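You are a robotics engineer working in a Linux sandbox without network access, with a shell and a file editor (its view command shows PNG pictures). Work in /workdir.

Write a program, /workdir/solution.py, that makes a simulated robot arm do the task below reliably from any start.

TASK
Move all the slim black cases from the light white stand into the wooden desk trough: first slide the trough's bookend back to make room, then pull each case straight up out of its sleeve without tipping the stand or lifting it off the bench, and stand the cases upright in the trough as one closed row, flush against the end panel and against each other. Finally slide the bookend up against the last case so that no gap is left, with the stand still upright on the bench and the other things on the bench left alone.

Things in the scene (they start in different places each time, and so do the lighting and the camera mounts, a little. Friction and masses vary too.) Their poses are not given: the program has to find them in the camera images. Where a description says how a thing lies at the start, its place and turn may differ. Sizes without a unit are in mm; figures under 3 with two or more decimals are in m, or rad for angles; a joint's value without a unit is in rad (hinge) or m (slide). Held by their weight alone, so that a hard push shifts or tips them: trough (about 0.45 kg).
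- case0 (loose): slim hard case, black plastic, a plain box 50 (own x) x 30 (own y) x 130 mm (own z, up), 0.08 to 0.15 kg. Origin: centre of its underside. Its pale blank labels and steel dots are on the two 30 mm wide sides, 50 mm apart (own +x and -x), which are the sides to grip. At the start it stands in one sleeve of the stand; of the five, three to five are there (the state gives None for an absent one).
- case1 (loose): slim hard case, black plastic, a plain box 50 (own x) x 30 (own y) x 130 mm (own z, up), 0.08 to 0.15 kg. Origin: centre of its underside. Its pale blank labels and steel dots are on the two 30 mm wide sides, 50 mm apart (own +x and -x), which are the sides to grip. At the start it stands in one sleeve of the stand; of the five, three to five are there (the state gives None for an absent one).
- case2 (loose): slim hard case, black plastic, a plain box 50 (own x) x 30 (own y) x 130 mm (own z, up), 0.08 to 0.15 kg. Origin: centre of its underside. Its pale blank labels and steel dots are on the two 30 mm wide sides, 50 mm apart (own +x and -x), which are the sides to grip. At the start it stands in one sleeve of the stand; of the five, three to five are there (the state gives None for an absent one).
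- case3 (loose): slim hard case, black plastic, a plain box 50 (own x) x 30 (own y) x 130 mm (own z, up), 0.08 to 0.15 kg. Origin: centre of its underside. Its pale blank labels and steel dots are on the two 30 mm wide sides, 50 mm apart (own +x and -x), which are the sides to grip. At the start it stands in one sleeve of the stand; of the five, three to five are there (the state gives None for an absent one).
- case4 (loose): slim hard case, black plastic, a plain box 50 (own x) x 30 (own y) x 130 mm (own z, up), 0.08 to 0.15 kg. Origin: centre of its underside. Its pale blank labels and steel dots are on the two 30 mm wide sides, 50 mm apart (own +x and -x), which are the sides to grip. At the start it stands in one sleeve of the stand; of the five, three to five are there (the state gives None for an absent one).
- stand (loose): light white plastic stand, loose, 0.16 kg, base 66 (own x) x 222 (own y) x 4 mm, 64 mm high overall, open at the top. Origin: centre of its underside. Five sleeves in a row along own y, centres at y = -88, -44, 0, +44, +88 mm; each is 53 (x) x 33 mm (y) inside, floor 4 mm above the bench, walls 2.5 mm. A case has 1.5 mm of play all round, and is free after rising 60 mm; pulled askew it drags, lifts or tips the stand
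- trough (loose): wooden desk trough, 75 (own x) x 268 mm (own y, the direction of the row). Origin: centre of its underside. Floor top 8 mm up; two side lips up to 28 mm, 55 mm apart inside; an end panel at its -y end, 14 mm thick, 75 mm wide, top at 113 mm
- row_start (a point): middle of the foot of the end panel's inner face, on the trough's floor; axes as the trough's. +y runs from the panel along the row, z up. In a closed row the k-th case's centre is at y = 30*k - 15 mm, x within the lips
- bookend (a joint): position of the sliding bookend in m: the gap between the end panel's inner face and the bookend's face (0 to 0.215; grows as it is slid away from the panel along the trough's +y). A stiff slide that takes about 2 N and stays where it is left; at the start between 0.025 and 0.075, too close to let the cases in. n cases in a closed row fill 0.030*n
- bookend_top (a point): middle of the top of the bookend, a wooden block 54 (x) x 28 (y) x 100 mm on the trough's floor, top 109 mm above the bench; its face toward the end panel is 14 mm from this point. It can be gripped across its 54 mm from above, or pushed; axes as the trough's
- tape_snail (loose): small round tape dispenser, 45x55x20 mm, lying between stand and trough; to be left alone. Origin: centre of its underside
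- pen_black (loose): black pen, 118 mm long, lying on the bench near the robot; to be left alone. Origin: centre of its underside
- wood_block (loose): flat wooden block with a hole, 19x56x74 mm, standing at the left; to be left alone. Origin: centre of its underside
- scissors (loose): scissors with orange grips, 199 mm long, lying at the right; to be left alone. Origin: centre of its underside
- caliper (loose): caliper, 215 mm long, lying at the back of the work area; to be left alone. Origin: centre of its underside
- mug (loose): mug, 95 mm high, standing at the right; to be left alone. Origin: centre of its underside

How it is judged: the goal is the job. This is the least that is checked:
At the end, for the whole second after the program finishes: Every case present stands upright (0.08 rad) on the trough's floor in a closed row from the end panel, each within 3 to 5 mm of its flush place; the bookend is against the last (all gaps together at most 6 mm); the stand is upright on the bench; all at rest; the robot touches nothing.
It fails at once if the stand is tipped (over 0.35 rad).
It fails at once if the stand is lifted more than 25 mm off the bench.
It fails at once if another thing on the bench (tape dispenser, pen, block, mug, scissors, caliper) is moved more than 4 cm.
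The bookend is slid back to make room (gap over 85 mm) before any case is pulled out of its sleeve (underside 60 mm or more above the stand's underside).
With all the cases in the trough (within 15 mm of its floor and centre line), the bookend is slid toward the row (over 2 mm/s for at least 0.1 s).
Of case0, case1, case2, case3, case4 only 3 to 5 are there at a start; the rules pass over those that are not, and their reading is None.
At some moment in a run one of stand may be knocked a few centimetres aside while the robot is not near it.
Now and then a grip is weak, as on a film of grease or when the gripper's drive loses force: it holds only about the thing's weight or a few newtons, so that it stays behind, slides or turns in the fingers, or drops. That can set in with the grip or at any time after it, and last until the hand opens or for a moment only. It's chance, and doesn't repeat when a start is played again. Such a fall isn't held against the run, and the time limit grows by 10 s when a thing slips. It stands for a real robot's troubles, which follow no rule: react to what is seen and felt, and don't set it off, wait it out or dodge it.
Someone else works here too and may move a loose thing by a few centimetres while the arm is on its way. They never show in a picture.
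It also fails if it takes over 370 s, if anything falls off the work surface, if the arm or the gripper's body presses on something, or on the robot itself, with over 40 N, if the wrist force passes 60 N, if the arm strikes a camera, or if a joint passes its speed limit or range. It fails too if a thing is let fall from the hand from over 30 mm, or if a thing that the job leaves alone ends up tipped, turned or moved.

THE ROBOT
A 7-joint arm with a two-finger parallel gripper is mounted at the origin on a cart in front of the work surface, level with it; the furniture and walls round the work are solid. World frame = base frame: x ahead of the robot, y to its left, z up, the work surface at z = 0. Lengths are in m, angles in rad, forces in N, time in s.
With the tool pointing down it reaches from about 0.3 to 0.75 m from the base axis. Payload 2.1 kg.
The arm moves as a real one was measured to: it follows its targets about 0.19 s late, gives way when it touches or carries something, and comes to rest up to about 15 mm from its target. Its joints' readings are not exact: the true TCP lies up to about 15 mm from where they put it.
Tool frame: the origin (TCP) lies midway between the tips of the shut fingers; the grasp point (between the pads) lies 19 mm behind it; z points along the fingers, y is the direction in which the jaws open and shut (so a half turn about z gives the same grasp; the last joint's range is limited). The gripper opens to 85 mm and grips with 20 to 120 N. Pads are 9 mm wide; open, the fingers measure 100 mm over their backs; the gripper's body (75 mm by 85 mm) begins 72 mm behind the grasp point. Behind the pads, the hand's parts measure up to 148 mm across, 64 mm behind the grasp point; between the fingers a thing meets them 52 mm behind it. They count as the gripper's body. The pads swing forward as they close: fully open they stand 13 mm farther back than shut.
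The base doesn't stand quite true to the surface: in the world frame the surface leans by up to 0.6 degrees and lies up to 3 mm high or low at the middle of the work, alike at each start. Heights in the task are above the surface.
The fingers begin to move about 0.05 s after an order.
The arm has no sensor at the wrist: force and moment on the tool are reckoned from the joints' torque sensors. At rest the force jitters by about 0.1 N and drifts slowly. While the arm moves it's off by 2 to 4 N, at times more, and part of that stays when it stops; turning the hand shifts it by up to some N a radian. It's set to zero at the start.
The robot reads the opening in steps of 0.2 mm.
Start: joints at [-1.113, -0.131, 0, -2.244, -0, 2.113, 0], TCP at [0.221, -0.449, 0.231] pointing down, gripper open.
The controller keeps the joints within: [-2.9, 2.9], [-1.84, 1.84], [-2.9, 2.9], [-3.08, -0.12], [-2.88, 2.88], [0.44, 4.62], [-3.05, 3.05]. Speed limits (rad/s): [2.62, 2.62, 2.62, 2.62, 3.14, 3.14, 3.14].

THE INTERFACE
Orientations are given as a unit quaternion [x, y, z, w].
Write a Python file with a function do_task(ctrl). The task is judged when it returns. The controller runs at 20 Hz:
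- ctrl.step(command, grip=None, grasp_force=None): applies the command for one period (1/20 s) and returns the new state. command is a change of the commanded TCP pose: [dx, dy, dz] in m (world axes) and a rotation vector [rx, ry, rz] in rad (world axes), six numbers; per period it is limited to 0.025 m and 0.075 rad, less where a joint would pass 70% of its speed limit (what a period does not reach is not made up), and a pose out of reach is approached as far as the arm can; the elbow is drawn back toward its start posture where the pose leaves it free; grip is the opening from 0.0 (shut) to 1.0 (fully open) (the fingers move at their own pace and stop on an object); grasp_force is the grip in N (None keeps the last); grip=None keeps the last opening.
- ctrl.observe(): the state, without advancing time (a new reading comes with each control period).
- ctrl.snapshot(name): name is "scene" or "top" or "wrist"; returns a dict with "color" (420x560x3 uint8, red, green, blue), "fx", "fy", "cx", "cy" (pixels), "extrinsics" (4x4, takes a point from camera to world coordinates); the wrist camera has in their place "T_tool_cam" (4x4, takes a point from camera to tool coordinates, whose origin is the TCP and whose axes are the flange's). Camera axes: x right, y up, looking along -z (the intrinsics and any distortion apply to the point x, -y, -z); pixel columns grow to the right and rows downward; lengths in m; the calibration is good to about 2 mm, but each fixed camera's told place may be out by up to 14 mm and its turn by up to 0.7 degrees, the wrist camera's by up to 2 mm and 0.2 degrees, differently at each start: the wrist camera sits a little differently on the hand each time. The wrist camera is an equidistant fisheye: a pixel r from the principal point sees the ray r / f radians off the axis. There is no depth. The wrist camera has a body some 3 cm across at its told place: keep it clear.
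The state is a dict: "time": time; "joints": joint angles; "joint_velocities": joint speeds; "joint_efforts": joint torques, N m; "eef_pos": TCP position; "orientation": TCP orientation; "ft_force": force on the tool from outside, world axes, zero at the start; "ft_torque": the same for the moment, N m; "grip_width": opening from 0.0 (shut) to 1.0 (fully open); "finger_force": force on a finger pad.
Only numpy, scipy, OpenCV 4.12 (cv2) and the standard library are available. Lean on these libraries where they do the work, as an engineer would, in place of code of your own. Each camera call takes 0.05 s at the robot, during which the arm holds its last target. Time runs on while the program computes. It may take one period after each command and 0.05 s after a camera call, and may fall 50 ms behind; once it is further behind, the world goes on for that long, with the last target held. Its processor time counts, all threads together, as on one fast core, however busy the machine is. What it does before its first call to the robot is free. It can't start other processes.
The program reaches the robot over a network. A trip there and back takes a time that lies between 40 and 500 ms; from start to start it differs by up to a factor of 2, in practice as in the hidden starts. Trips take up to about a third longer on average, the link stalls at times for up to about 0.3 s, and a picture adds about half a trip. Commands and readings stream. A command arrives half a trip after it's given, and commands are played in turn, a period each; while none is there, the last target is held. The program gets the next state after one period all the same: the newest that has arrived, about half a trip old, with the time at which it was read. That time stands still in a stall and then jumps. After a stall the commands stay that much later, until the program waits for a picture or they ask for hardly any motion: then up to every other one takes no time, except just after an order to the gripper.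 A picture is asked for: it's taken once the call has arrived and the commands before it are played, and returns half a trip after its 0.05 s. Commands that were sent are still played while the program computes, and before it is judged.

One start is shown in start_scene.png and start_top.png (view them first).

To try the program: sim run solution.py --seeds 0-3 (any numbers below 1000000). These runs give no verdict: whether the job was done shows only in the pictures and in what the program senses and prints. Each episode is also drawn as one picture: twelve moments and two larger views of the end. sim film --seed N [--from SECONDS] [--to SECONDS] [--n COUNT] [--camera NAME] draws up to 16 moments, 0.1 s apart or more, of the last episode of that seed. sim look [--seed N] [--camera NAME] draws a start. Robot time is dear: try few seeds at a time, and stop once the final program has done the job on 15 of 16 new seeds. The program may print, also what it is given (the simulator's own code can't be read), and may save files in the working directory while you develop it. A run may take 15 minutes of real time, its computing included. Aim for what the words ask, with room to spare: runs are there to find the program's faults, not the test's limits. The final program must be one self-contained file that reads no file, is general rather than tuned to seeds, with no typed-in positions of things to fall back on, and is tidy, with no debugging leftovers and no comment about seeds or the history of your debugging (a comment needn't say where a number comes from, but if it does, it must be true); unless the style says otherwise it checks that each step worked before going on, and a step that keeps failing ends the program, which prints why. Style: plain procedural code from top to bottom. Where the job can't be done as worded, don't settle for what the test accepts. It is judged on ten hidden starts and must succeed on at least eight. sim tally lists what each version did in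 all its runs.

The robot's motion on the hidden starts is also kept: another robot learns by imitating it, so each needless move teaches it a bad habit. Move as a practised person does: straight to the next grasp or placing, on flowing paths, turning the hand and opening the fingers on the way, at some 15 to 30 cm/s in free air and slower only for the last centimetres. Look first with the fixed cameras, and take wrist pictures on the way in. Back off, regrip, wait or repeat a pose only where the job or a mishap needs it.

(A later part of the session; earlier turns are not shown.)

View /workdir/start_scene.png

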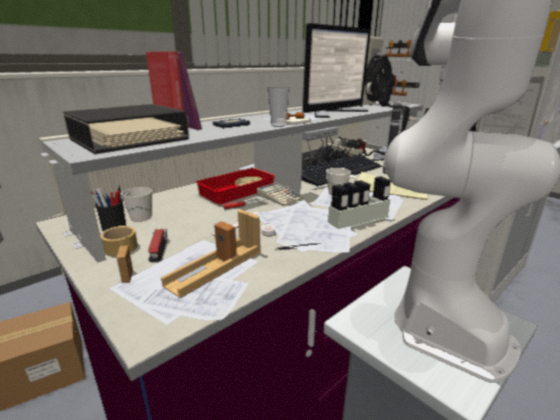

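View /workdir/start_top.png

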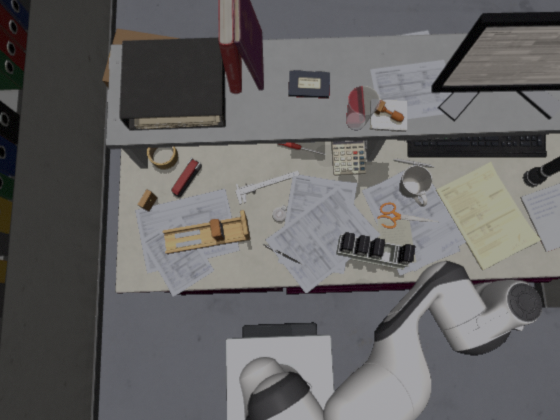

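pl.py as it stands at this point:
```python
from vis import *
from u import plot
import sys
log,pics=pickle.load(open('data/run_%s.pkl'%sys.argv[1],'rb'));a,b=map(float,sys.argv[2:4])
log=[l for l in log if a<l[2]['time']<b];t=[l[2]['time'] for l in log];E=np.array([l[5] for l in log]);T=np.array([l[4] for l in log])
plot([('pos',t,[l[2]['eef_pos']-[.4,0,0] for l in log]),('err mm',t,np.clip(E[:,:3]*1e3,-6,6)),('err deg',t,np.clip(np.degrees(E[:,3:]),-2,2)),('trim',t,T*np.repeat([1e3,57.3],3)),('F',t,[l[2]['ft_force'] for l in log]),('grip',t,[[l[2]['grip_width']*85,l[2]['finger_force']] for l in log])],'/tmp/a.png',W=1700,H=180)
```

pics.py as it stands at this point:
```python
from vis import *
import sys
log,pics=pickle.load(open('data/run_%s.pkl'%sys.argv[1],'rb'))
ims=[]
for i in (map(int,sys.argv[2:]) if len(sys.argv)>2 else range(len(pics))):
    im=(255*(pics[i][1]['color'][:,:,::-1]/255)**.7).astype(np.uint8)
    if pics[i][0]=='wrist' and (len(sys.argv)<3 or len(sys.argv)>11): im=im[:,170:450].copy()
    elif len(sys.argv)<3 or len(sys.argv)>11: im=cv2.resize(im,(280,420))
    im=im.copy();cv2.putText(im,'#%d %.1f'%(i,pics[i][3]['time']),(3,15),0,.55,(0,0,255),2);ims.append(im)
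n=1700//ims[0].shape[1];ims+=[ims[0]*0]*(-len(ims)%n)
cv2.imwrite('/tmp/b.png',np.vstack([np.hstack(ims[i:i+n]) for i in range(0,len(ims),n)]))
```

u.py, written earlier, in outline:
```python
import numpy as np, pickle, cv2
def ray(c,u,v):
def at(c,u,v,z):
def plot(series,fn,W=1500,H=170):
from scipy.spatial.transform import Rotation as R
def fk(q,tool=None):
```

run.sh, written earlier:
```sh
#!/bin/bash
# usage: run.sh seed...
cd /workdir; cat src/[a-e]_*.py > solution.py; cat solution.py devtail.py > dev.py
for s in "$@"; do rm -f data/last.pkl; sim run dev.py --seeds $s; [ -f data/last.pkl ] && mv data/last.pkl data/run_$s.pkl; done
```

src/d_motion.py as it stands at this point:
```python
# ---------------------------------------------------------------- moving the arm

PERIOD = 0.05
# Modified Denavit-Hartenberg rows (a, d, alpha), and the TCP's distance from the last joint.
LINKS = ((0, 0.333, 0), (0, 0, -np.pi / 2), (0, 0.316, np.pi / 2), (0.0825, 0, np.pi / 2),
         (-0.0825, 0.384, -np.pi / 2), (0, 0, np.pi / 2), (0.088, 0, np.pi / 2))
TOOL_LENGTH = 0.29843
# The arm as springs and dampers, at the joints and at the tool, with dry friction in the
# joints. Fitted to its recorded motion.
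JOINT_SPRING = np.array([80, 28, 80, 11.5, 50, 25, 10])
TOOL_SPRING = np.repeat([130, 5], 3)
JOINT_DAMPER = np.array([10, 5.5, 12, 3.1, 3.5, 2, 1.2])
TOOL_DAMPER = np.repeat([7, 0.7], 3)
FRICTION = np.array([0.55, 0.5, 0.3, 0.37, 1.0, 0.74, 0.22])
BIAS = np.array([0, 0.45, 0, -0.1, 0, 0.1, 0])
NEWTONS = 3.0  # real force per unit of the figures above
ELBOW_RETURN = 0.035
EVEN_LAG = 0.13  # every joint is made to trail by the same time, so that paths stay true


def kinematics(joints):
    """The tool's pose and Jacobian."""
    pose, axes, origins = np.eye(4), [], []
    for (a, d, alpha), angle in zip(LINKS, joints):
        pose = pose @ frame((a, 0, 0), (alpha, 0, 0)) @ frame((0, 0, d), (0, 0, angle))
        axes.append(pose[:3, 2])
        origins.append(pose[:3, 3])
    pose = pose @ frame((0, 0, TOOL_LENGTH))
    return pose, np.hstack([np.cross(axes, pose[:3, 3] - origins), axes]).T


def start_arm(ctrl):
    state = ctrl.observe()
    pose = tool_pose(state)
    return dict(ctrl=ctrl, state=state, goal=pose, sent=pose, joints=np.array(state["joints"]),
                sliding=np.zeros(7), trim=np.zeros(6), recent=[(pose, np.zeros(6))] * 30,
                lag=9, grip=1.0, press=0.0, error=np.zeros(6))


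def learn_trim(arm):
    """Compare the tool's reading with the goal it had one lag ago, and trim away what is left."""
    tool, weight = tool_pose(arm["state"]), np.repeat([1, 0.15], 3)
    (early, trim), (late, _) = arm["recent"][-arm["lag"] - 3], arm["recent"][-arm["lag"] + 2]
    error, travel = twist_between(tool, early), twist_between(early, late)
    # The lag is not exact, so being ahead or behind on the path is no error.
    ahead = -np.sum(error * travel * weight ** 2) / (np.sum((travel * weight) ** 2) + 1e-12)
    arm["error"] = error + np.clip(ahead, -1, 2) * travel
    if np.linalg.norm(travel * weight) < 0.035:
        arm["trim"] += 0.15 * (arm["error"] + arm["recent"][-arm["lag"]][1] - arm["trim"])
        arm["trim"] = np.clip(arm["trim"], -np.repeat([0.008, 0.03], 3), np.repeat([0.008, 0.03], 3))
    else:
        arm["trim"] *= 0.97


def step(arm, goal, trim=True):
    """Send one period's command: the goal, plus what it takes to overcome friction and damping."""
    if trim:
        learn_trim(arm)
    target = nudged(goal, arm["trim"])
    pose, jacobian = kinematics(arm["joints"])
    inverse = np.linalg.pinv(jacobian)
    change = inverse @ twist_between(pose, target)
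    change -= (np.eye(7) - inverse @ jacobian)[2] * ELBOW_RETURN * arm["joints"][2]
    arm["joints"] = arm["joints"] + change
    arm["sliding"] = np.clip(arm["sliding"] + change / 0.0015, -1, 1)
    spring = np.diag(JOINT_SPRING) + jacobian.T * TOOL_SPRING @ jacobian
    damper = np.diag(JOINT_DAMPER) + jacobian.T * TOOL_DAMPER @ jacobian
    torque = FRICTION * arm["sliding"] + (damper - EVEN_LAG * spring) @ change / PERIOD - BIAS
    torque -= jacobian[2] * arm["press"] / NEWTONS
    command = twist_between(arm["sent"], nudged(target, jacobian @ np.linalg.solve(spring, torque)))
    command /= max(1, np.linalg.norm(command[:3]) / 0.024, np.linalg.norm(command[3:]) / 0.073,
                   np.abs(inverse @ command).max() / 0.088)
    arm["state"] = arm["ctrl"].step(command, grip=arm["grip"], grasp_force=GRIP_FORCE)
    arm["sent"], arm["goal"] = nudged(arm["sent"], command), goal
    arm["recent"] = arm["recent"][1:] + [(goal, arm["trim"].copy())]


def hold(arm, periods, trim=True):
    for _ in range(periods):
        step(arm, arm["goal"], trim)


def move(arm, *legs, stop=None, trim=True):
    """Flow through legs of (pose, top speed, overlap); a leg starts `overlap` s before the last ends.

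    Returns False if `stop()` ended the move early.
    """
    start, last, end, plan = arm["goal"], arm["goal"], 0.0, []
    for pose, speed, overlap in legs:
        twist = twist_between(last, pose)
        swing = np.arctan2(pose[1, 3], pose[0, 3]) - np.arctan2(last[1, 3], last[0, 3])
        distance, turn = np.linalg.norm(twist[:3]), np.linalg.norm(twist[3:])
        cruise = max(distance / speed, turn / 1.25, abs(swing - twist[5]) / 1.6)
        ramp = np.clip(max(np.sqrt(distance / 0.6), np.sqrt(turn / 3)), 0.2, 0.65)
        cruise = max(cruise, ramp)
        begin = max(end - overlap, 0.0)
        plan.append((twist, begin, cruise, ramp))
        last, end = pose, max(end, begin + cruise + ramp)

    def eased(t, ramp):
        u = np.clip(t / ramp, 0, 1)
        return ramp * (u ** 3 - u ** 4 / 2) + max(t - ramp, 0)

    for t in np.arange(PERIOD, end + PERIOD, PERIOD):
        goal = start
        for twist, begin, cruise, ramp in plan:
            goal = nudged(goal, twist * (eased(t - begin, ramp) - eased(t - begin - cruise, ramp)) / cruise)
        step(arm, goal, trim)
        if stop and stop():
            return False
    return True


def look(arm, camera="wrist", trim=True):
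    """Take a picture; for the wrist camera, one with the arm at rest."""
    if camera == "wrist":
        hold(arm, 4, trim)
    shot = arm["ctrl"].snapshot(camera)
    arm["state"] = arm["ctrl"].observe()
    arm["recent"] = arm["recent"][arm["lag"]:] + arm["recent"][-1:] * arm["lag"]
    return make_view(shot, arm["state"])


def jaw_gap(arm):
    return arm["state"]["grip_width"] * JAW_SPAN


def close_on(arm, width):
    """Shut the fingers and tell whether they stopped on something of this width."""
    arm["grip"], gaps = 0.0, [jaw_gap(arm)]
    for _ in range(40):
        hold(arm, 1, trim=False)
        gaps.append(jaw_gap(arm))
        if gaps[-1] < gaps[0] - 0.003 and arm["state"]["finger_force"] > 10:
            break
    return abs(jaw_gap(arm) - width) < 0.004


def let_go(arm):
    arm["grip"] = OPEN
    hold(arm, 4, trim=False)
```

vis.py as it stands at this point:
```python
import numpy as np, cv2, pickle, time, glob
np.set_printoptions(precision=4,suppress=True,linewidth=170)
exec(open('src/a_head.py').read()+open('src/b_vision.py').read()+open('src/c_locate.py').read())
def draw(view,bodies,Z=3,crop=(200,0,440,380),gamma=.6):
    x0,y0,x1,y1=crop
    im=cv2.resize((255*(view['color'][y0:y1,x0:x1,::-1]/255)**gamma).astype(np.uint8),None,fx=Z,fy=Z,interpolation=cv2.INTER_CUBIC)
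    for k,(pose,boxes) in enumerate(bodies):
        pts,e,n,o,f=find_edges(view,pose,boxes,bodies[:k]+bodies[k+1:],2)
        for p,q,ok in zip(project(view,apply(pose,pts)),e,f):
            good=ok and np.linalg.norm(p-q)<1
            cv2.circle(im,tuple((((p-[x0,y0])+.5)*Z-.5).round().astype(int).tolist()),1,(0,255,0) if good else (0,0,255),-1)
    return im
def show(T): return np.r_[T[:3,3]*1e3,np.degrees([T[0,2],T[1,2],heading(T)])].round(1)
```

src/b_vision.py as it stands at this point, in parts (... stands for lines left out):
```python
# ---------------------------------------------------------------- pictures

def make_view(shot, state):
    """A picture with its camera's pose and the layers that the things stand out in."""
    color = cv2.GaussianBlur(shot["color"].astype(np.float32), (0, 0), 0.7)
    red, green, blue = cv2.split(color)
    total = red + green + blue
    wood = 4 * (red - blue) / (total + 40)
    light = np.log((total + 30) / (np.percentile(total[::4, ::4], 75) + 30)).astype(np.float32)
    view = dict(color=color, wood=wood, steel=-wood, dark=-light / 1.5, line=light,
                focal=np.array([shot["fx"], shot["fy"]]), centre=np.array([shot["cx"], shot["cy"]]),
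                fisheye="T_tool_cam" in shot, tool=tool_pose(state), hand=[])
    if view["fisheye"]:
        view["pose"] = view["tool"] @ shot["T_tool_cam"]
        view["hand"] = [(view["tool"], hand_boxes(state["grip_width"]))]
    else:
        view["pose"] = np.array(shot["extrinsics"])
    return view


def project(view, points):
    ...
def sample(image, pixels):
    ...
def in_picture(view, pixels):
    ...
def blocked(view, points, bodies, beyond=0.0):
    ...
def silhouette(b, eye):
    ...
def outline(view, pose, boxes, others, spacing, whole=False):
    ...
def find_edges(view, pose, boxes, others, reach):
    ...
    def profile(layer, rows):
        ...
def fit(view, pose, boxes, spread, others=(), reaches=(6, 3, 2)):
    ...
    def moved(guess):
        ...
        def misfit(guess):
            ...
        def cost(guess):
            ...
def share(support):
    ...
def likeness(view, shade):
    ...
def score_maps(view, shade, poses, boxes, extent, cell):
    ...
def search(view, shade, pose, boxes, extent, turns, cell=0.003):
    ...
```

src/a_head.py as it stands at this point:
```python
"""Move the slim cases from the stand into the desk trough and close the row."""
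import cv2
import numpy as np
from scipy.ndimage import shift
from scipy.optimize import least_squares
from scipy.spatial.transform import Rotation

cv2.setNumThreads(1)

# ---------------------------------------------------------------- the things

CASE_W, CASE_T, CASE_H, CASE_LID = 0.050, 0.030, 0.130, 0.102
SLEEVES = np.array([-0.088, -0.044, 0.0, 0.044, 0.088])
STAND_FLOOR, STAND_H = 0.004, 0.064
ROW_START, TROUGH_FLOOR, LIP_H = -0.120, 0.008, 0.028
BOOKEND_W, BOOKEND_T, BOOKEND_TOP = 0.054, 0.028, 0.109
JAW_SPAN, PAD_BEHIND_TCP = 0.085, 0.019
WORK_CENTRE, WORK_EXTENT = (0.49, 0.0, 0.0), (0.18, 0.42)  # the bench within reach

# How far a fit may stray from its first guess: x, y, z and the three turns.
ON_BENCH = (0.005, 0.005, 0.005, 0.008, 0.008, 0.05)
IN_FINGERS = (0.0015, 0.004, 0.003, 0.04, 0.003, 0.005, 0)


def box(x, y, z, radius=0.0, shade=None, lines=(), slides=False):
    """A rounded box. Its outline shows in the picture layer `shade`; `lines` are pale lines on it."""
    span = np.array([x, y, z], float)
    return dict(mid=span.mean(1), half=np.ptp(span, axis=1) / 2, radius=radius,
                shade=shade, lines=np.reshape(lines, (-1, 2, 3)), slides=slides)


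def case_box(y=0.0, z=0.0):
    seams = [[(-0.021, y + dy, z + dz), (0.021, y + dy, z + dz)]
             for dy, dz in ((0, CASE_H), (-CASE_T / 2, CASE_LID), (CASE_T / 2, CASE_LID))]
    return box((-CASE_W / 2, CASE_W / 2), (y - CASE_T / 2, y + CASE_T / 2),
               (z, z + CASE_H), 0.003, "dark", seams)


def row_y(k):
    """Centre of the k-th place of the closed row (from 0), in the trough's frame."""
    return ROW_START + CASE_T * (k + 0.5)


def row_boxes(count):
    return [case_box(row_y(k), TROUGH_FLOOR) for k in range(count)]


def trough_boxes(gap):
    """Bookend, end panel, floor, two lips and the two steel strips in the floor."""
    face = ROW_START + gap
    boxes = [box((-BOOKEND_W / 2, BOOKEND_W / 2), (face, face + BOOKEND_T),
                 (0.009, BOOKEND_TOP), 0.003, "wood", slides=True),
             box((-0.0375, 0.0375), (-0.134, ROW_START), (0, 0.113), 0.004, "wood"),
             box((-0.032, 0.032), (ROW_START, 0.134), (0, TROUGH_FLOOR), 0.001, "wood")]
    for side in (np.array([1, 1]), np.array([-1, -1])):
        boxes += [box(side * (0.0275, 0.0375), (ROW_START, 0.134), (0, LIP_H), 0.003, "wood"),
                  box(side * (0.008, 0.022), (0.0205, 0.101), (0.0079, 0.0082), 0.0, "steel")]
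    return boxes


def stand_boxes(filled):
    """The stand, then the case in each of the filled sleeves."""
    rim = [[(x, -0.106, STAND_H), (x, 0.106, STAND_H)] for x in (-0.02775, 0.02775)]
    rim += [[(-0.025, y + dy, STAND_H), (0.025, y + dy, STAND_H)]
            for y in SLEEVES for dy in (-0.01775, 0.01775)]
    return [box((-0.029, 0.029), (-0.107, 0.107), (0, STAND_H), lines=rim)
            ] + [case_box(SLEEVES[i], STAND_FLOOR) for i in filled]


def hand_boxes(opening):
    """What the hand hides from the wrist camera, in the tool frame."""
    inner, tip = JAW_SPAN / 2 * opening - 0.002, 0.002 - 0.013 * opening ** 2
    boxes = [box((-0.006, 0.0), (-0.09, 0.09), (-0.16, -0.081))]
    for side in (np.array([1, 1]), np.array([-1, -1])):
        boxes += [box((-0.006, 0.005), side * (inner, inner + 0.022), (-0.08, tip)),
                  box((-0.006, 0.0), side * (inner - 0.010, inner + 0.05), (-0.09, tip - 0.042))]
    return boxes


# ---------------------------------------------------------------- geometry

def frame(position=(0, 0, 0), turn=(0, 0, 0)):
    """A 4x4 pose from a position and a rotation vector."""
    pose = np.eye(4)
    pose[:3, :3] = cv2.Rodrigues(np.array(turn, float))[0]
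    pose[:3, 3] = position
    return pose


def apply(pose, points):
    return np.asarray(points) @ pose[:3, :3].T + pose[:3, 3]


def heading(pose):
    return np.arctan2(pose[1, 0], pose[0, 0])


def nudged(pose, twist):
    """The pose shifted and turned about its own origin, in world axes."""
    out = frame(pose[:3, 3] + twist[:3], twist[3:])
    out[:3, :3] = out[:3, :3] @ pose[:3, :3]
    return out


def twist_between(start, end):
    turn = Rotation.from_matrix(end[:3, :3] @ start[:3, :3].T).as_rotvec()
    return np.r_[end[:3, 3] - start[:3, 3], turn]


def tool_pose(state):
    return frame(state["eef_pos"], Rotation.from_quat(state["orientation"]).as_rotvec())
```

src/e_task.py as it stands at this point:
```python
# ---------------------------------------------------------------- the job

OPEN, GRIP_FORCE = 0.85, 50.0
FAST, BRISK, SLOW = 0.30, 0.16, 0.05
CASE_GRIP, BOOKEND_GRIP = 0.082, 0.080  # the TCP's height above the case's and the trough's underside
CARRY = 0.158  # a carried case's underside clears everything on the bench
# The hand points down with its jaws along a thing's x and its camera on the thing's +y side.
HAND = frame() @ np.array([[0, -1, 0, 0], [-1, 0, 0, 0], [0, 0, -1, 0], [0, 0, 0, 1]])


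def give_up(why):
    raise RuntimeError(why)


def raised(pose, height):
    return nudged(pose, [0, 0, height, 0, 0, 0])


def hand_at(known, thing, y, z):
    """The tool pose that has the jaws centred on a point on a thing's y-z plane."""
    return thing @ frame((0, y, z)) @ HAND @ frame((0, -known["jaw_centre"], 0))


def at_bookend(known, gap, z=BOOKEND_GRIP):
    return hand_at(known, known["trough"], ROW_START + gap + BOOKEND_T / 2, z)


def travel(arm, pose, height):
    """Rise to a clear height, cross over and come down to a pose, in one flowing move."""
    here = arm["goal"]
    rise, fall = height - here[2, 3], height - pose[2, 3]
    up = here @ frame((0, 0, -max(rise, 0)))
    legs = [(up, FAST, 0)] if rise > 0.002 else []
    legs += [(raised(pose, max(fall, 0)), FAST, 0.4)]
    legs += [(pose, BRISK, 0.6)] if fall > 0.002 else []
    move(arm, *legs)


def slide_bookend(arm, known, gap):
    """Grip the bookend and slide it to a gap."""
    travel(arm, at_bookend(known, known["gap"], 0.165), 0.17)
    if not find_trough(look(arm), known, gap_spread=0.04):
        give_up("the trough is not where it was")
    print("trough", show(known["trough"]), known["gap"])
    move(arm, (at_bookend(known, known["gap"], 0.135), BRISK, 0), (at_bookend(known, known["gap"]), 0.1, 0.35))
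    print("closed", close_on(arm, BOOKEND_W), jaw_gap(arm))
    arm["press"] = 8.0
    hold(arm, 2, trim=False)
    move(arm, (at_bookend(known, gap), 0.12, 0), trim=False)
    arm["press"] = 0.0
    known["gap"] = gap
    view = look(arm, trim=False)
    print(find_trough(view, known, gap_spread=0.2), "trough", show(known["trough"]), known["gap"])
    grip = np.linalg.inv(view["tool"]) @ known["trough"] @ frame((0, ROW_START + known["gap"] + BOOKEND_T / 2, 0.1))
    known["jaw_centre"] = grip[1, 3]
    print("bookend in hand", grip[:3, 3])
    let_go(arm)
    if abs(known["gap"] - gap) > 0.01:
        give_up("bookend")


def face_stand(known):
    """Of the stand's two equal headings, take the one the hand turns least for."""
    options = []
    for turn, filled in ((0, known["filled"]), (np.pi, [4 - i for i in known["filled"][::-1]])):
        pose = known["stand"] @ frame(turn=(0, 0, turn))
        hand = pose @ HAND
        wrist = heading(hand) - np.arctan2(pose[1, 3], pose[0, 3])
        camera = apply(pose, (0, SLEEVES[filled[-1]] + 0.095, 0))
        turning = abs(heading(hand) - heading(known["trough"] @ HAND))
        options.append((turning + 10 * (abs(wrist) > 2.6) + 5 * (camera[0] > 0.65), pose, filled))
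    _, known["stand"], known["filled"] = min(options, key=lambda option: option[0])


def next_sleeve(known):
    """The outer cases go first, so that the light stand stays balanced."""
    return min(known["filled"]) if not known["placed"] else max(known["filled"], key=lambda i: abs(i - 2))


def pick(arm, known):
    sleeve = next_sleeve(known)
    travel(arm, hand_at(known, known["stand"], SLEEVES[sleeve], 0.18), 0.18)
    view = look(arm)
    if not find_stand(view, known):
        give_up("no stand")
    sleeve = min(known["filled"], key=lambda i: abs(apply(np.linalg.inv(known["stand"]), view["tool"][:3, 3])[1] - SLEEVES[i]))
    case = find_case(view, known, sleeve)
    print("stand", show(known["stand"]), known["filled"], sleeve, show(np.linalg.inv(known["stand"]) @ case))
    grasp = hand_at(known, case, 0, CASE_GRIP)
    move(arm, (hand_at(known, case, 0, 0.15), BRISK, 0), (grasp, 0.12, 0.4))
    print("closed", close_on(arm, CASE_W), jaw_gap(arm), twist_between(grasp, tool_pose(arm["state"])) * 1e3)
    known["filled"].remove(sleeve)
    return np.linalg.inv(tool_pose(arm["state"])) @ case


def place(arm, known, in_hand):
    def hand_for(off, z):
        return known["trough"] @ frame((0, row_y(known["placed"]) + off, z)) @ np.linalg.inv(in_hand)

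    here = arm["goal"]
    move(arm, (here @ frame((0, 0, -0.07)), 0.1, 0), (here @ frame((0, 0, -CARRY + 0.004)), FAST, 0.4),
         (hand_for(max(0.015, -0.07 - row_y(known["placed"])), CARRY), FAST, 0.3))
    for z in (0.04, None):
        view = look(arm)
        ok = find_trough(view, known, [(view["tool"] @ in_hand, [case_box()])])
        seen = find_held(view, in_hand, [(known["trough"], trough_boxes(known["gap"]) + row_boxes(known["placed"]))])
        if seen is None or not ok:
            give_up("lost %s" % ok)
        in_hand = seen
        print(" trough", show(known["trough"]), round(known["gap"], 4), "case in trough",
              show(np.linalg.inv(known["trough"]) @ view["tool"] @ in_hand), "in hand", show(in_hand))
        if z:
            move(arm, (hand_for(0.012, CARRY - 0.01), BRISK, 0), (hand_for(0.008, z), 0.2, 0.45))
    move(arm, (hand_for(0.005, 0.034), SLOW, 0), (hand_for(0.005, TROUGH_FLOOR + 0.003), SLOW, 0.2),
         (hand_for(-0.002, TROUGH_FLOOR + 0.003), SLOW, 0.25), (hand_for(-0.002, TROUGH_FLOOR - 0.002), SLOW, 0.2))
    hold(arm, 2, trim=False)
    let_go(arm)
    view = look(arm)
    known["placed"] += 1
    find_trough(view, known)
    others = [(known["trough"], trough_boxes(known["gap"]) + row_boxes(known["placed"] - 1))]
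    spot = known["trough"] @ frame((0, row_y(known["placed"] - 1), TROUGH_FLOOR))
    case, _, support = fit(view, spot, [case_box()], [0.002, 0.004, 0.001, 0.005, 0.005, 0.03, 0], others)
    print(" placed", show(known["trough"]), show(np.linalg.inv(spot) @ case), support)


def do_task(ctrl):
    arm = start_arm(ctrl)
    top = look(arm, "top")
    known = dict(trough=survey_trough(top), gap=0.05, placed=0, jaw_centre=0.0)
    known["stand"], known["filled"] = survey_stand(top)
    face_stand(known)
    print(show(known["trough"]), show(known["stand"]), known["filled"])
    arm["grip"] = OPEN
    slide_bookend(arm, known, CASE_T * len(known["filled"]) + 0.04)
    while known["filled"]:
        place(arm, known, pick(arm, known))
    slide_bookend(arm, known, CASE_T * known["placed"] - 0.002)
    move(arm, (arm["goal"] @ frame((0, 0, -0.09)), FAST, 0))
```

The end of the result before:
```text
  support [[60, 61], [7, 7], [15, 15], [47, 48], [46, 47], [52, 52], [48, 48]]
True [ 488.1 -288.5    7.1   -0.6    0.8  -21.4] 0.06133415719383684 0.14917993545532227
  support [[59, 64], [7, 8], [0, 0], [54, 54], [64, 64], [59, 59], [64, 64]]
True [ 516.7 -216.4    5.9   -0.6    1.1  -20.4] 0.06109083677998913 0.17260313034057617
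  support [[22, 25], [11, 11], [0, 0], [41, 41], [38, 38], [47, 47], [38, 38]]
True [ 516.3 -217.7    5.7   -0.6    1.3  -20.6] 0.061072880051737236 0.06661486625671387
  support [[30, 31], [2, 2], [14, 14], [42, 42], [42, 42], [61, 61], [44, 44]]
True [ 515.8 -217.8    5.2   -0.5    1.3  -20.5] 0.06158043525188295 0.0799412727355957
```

```bash
cd /workdir; ./run.sh 0; python3 pl.py 0 0 30; python3 pics.py 0
```

View /tmp/a.png

View /tmp/b.png

```text
seed 0: ran (7.98 s, 0.55 s of it while the program computed)
  peaks (forces smoothed over 0.04 s; joint_speed as a share of its limit): {'wrist_N': 8.19, 'joint_speed': 0.43}
  printed:
    0.0 #0 [ 513.  -217.     0.     0.     0.   -22.2] [546.  158.    0.    0.    0.   68.2] [1, 2, 3]
    2.4 #1   support [[59, 61], [8, 8], [15, 15], [48, 48], [46, 47], [52, 52], [47, 48]]
    2.4 #1 trough [ 488.1 -288.7    7.2   -0.6    0.8  -21.4] 0.061546748412859724
    4.6 #1 closed True 0.0520958430913349
    5.8 #2   support [[51, 64], [1, 2], [20, 20], [61, 61], [64, 64], [59, 59], [65, 66]]
    5.8 #2 True trough [ 506.4 -244.9    6.5   -0.6    1.   -19.9] 0.08350247971053824
    5.8 #2 bookend in hand [-0.0008 -0.0018 -0.0222]
    Traceback (most recent call last):
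      File "/workdir/dev.py", line 762, in do_task
        try: _task(_C(ctrl))
             ~~~~~^^^^^^^^^^
      File "/workdir/dev.py", line 740, in do_task
        slide_bookend(arm, known, CASE_T * len(known["filled"]) + 0.04)
        ~~~~~~~~~~~~~^^^^^^^^^^^^^^^^^^^^^^^^^^^^^^^^^^^^^^^^^^^^^^^^^^
      File "/workdir/dev.py", line 664, in slide_bookend
        give_up("bookend")
        ~~~~~~~^^^^^^^^^^^
      File "/workdir/dev.py", line 617, in give_up
        raise RuntimeError(why)
    RuntimeError: bookend
seed 0 drawn, picture: /workdir/pics/film_5_0.png
1 run
```

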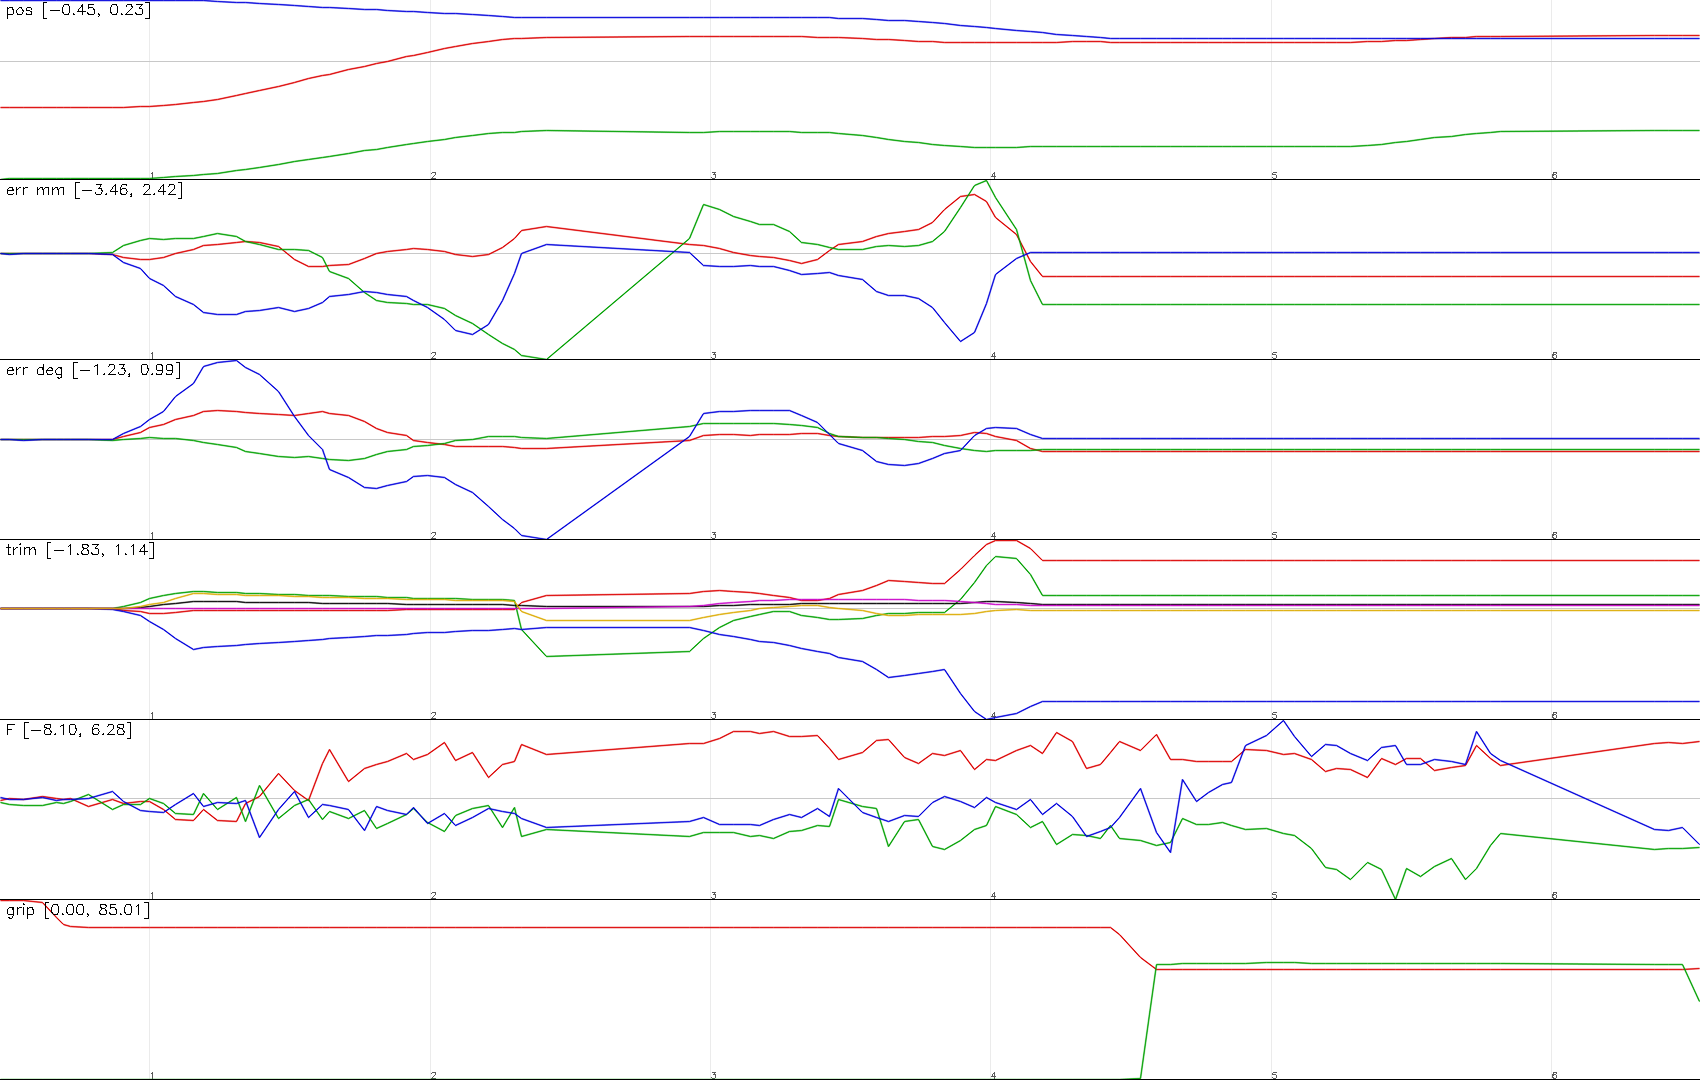

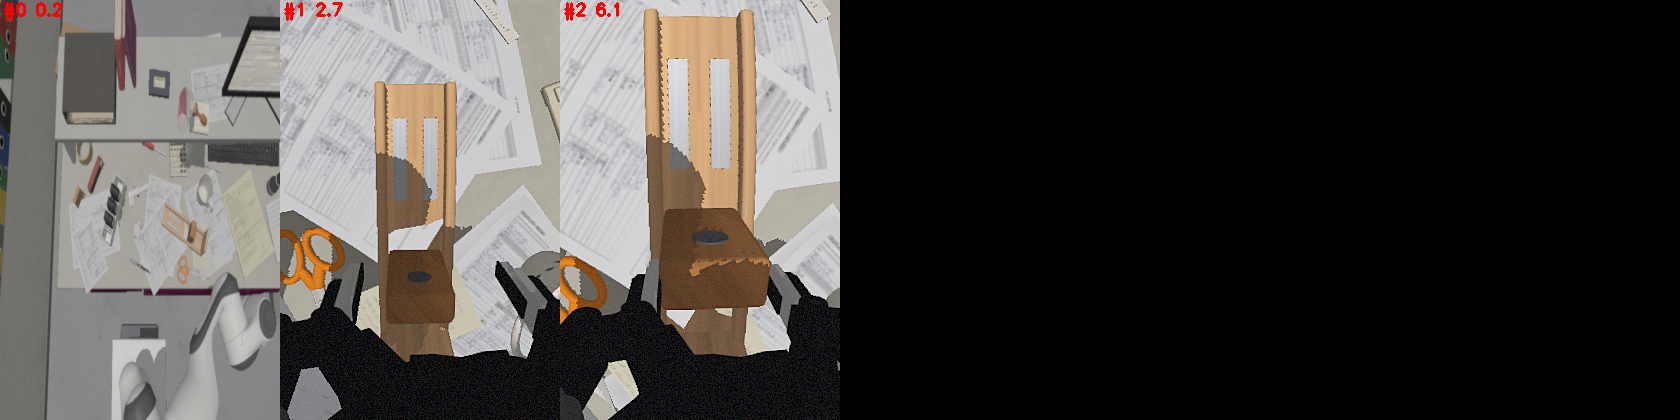

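```bash
cd /workdir; cat > t5.py <<'E'
from vis import *
from scipy.interpolate import CubicHermiteSpline
import u
for fn,i in (('p1',0),('p1',1),('run_0',1)):
    log,pics=pickle.load(open('data/%s.pkl'%fn,'rb'));tag,c,s0,s1,n=pics[i]
    h=CubicHermiteSpline([s0['time'],s1['time']],[s0['joints'],s1['joints']],[s0['joint_velocities'],s1['joint_velocities']])
    v=make_view(c,s1);k=dict(trough=frame([.487,-.286,.005],[0,0,-.37]),gap=.06,placed=0);find_trough(v,k,(),.04);rel=np.linalg.inv(v['tool'])@k['trough']
    print(fn,s1['time']-s0['time'],s1['joint_velocities'])
    for d in (0,.03,.06,.09,.12,.15,.18): print(d,show(u.fk(h(s1['time']-d))[0]@rel))
E
python3 t5.py
```

```text
  support [[38, 39], [41, 42], [13, 13], [49, 49], [42, 42], [58, 58], [42, 42]]
p1 0.2999999999999998 [ 0.0786  0.0946 -0.0002  0.0912 -0.0105  0.0004  0.226 ]
0 [ 493.  -283.5    4.6   -0.4    0.8  -21.8]
0.03 [ 491.3 -284.1    4.9   -0.4    0.9  -21.5]
0.06 [ 489.3 -284.7    5.2   -0.4    0.9  -21.2]
0.09 [ 487.  -285.5    5.6   -0.4    0.9  -20.7]
0.12 [ 484.4 -286.4    6.    -0.4    0.9  -20.3]
0.15 [ 481.5 -287.4    6.5   -0.4    1.   -19.7]
0.18 [ 478.3 -288.6    6.9   -0.4    1.   -19.1]
  support [[47, 49], [41, 42], [13, 13], [49, 49], [42, 42], [58, 58], [44, 44]]
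p1 0.2916999999999996 [ 0.0459 -0.0004 -0.0446  0.0009  0.0007  0.0002  0.0004]
0 [ 486.9 -285.8    5.8   -0.5    1.   -20.7]
0.03 [ 486.9 -285.8    5.8   -0.5    1.   -20.7]
0.06 [ 486.9 -285.8    5.8   -0.5    1.   -20.7]
0.09 [ 486.9 -285.7    5.8   -0.5    1.   -20.7]
0.12 [ 487.  -285.7    5.9   -0.5    1.   -20.7]
0.15 [ 487.  -285.7    5.9   -0.5    1.   -20.7]
0.18 [ 487.  -285.6    5.9   -0.5    1.   -20.7]
  support [[59, 61], [8, 9], [15, 15], [49, 49], [46, 47], [52, 52], [49, 50]]
run_0 0.31659999999999977 [ 0.04    0.     -0.0682  0.0144  0.0018 -0.0007  0.0296]
0 [ 488.1 -288.8    7.5   -0.6    0.8  -21.4]
0.03 [ 488.2 -288.1    7.3   -0.6    0.8  -21.3]
0.06 [ 488.4 -287.3    7.    -0.6    0.8  -21.2]
0.09 [ 488.7 -286.4    6.8   -0.6    0.7  -21.1]
0.12 [ 488.9 -285.6    6.5   -0.6    0.7  -21. ]
0.15 [ 489.1 -284.7    6.3   -0.6    0.7  -20.9]
0.18 [ 489.2 -284.     6.1   -0.6    0.7  -20.8]
```

```bash
cd /workdir; python3 - <<'E'
s=open('src/d_motion.py').read()
a=s.index('def look(');b=s.index('def jaw_gap')
s=s[:a]+'''def pose_at_picture(before, after):
    """The tool's pose when a picture was taken, two thirds of the way between two states."""
    span = max(after["time"] - before["time"], PERIOD)
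    path = CubicHermiteSpline([0, span], [before["joints"], after["joints"]],
                              [before["joint_velocities"], after["joint_velocities"]])
    return kinematics(path(span * 2 / 3))[0]


def look(arm, camera="wrist"):
    """Take a picture; for the wrist camera, one with the arm all but at rest."""
    if camera == "wrist":
        hold(arm, 3, trim=False)
    before = arm["state"]
    shot = arm["ctrl"].snapshot(camera)
    arm["state"] = arm["ctrl"].observe()
    arm["recent"] = arm["recent"][arm["lag"]:] + arm["recent"][-1:] * arm["lag"]
    return make_view(shot, pose_at_picture(before, arm["state"]), arm["state"]["grip_width"])


'''+s[b:]
open('src/d_motion.py','w').write(s)
s=open('src/b_vision.py').read()
s=s.replace("def make_view(shot, state):","def make_view(shot, tool, opening):").replace("tool=tool_pose(state)","tool=tool").replace('hand_boxes(state["grip_width"])','hand_boxes(opening)')
open('src/b_vision.py','w').write(s)
E
sed -i 's/^from scipy.ndimage/from scipy.interpolate import CubicHermiteSpline\n&/' src/a_head.py
sed -i 's/look(arm, trim=False)/look(arm)/; s/"press"\] = 8.0/"press"] = 16.0/; s/at_bookend(known, gap), 0.12/at_bookend(known, gap), 0.08/' src/e_task.py
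sed -i "s/+open('src\/c_locate.py').read()/&+open('src\/d_motion.py').read()+open('src\/e_task.py').read()/" vis.py
echo "def pv(p): return make_view(p[1],pose_at_picture(p[2],p[3]),p[3]['grip_width'])" >> vis.py
./run.sh 0;  python3 pl.py 0 0 30; python3 pics.py 0
```

View /tmp/a.png

View /tmp/b.png

```text
seed 0: ran (36.46 s, 1.23 s of it while the program computed)
  peaks (forces smoothed over 0.04 s; joint_speed as a share of its limit): {'wrist_N': 12.44, 'joint_speed': 0.43}
  printed:
    0.0 #0 [ 513.  -217.     0.     0.     0.   -22.2] [546.  158.    0.    0.    0.   68.2] [1, 2, 3]
    2.3 #1   support [[53, 61], [8, 10], [15, 15], [48, 48], [46, 47], [52, 52], [48, 48]]
    2.3 #1 trough [ 488.9 -286.4    6.5   -0.6    0.7  -20.9] 0.06169534242409887
    4.6 #1 closed True 0.0520958430913349
    6.0 #2   support [[62, 63], [0, 0], [20, 20], [46, 46], [49, 53], [41, 41], [51, 53]]
    6.0 #2 True trough [ 492.4 -284.4    6.9   -0.6    1.4  -20.1] 0.12451174276890584
    6.0 #2 bookend in hand [ 0.002  -0.0017 -0.0225]
    9.2 #3 stand [546.6 156.6   4.3  -0.7   0.3  68.7] [1, 2, 3] 1 [ -0. -44.   4.   0.  -0.  -0.]
    11.0 #3 closed True 0.048826229508196727 [-0.8049  0.0948 -2.4101  4.7461  4.4167  1.1139]
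    14.6 #4   support [[25, 25], [6, 6], [12, 12], [41, 41], [27, 27], [53, 53], [27, 27]]
    14.6 #4  trough [ 489.7 -286.6    7.4   -0.4    1.6  -20.4] 0.1246 case in trough [  0.9 -70.  156.4  -0.    0.5   0.5] in hand [  0.3  -1.9  79.2  -0.8  -0.2 -89.9]
    16.1 #5   support [[45, 68], [4, 4], [0, 0], [37, 37], [10, 10], [56, 56], [10, 10]]
    16.1 #5  trough [ 488.3 -284.9    6.2   -0.3    1.5  -20.3] 0.1246 case in trough [ -1.7 -97.8  34.8   0.4   0.3  -0.1] in hand [  0.2  -1.8  78.8  -0.9  -0.1 -89.9]
    18.2 #6   support [[22, 56], [3, 4], [0, 0], [36, 38], [0, 0], [57, 57], [0, 0]]
    18.2 #6  placed [ 485.8 -288.7    5.5   -0.2    1.6  -20.2] [ 1.9 -0.9 -0.3  0.1  0.1 -0.1] [[ 26. 107.]]
    21.7 #7 stand [547.9 160.    5.8  -1.    0.4  68.5] [0, 2, 3] 3 [-0.  44.2  4.   0.  -0.  -0. ]
    23.5 #7 closed True 0.04926217798594849 [-2.4501 -0.8132 -2.5666  1.7749  8.627  -0.7493]
    27.2 #8   support [[25, 32], [5, 6], [12, 12], [39, 40], [29, 29], [53, 53], [29, 29]]
    27.2 #8  trough [ 488.9 -285.4    8.3   -0.4    1.7  -20. ] 0.1247 case in trough [ -5.5 -63.4 156.7   0.2   0.7   0.4] in hand [  0.5  -1.4  77.7  -1.    0.2 -90. ]
    28.9 #9   support [[42, 43], [0, 0], [0, 0], [42, 42], [36, 36], [61, 61], [36, 36]]
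    28.9 #9  trough [ 489.  -284.8   10.    -0.2    1.5  -20.3] 0.1247 case in trough [ -2.3 -66.9  39.7   0.2   0.    0.1] in hand [  0.5  -1.8  78.   -0.8   0.2 -89.9]
    31.2 #10   support [[49, 50], [6, 6], [0, 0], [41, 41], [26, 26], [66, 66], [26, 26]]
    31.2 #10  placed [ 488.2 -285.2    6.1   -0.3    1.5  -20.1] [ 0.9  0.4  0.1  0.1 -0.2 -0.1] [[ 77. 101.]]
    Traceback (most recent call last):
      File "/workdir/dev.py", line 772, in do_task
        try: _task(_C(ctrl))
             ~~~~~^^^^^^^^^^
      File "/workdir/dev.py", line 752, in do_task
        place(arm, known, pick(arm, known))
                          ~~~~^^^^^^^^^^^^
      File "/workdir/dev.py", line 700, in pick
        give_up("no stand")
        ~~~~~~~^^^^^^^^^^^^
      File "/workdir/dev.py", line 627, in give_up
        raise RuntimeError(why)
    RuntimeError: no stand
seed 0 drawn, picture: /workdir/pics/film_6_0.png
1 run
```

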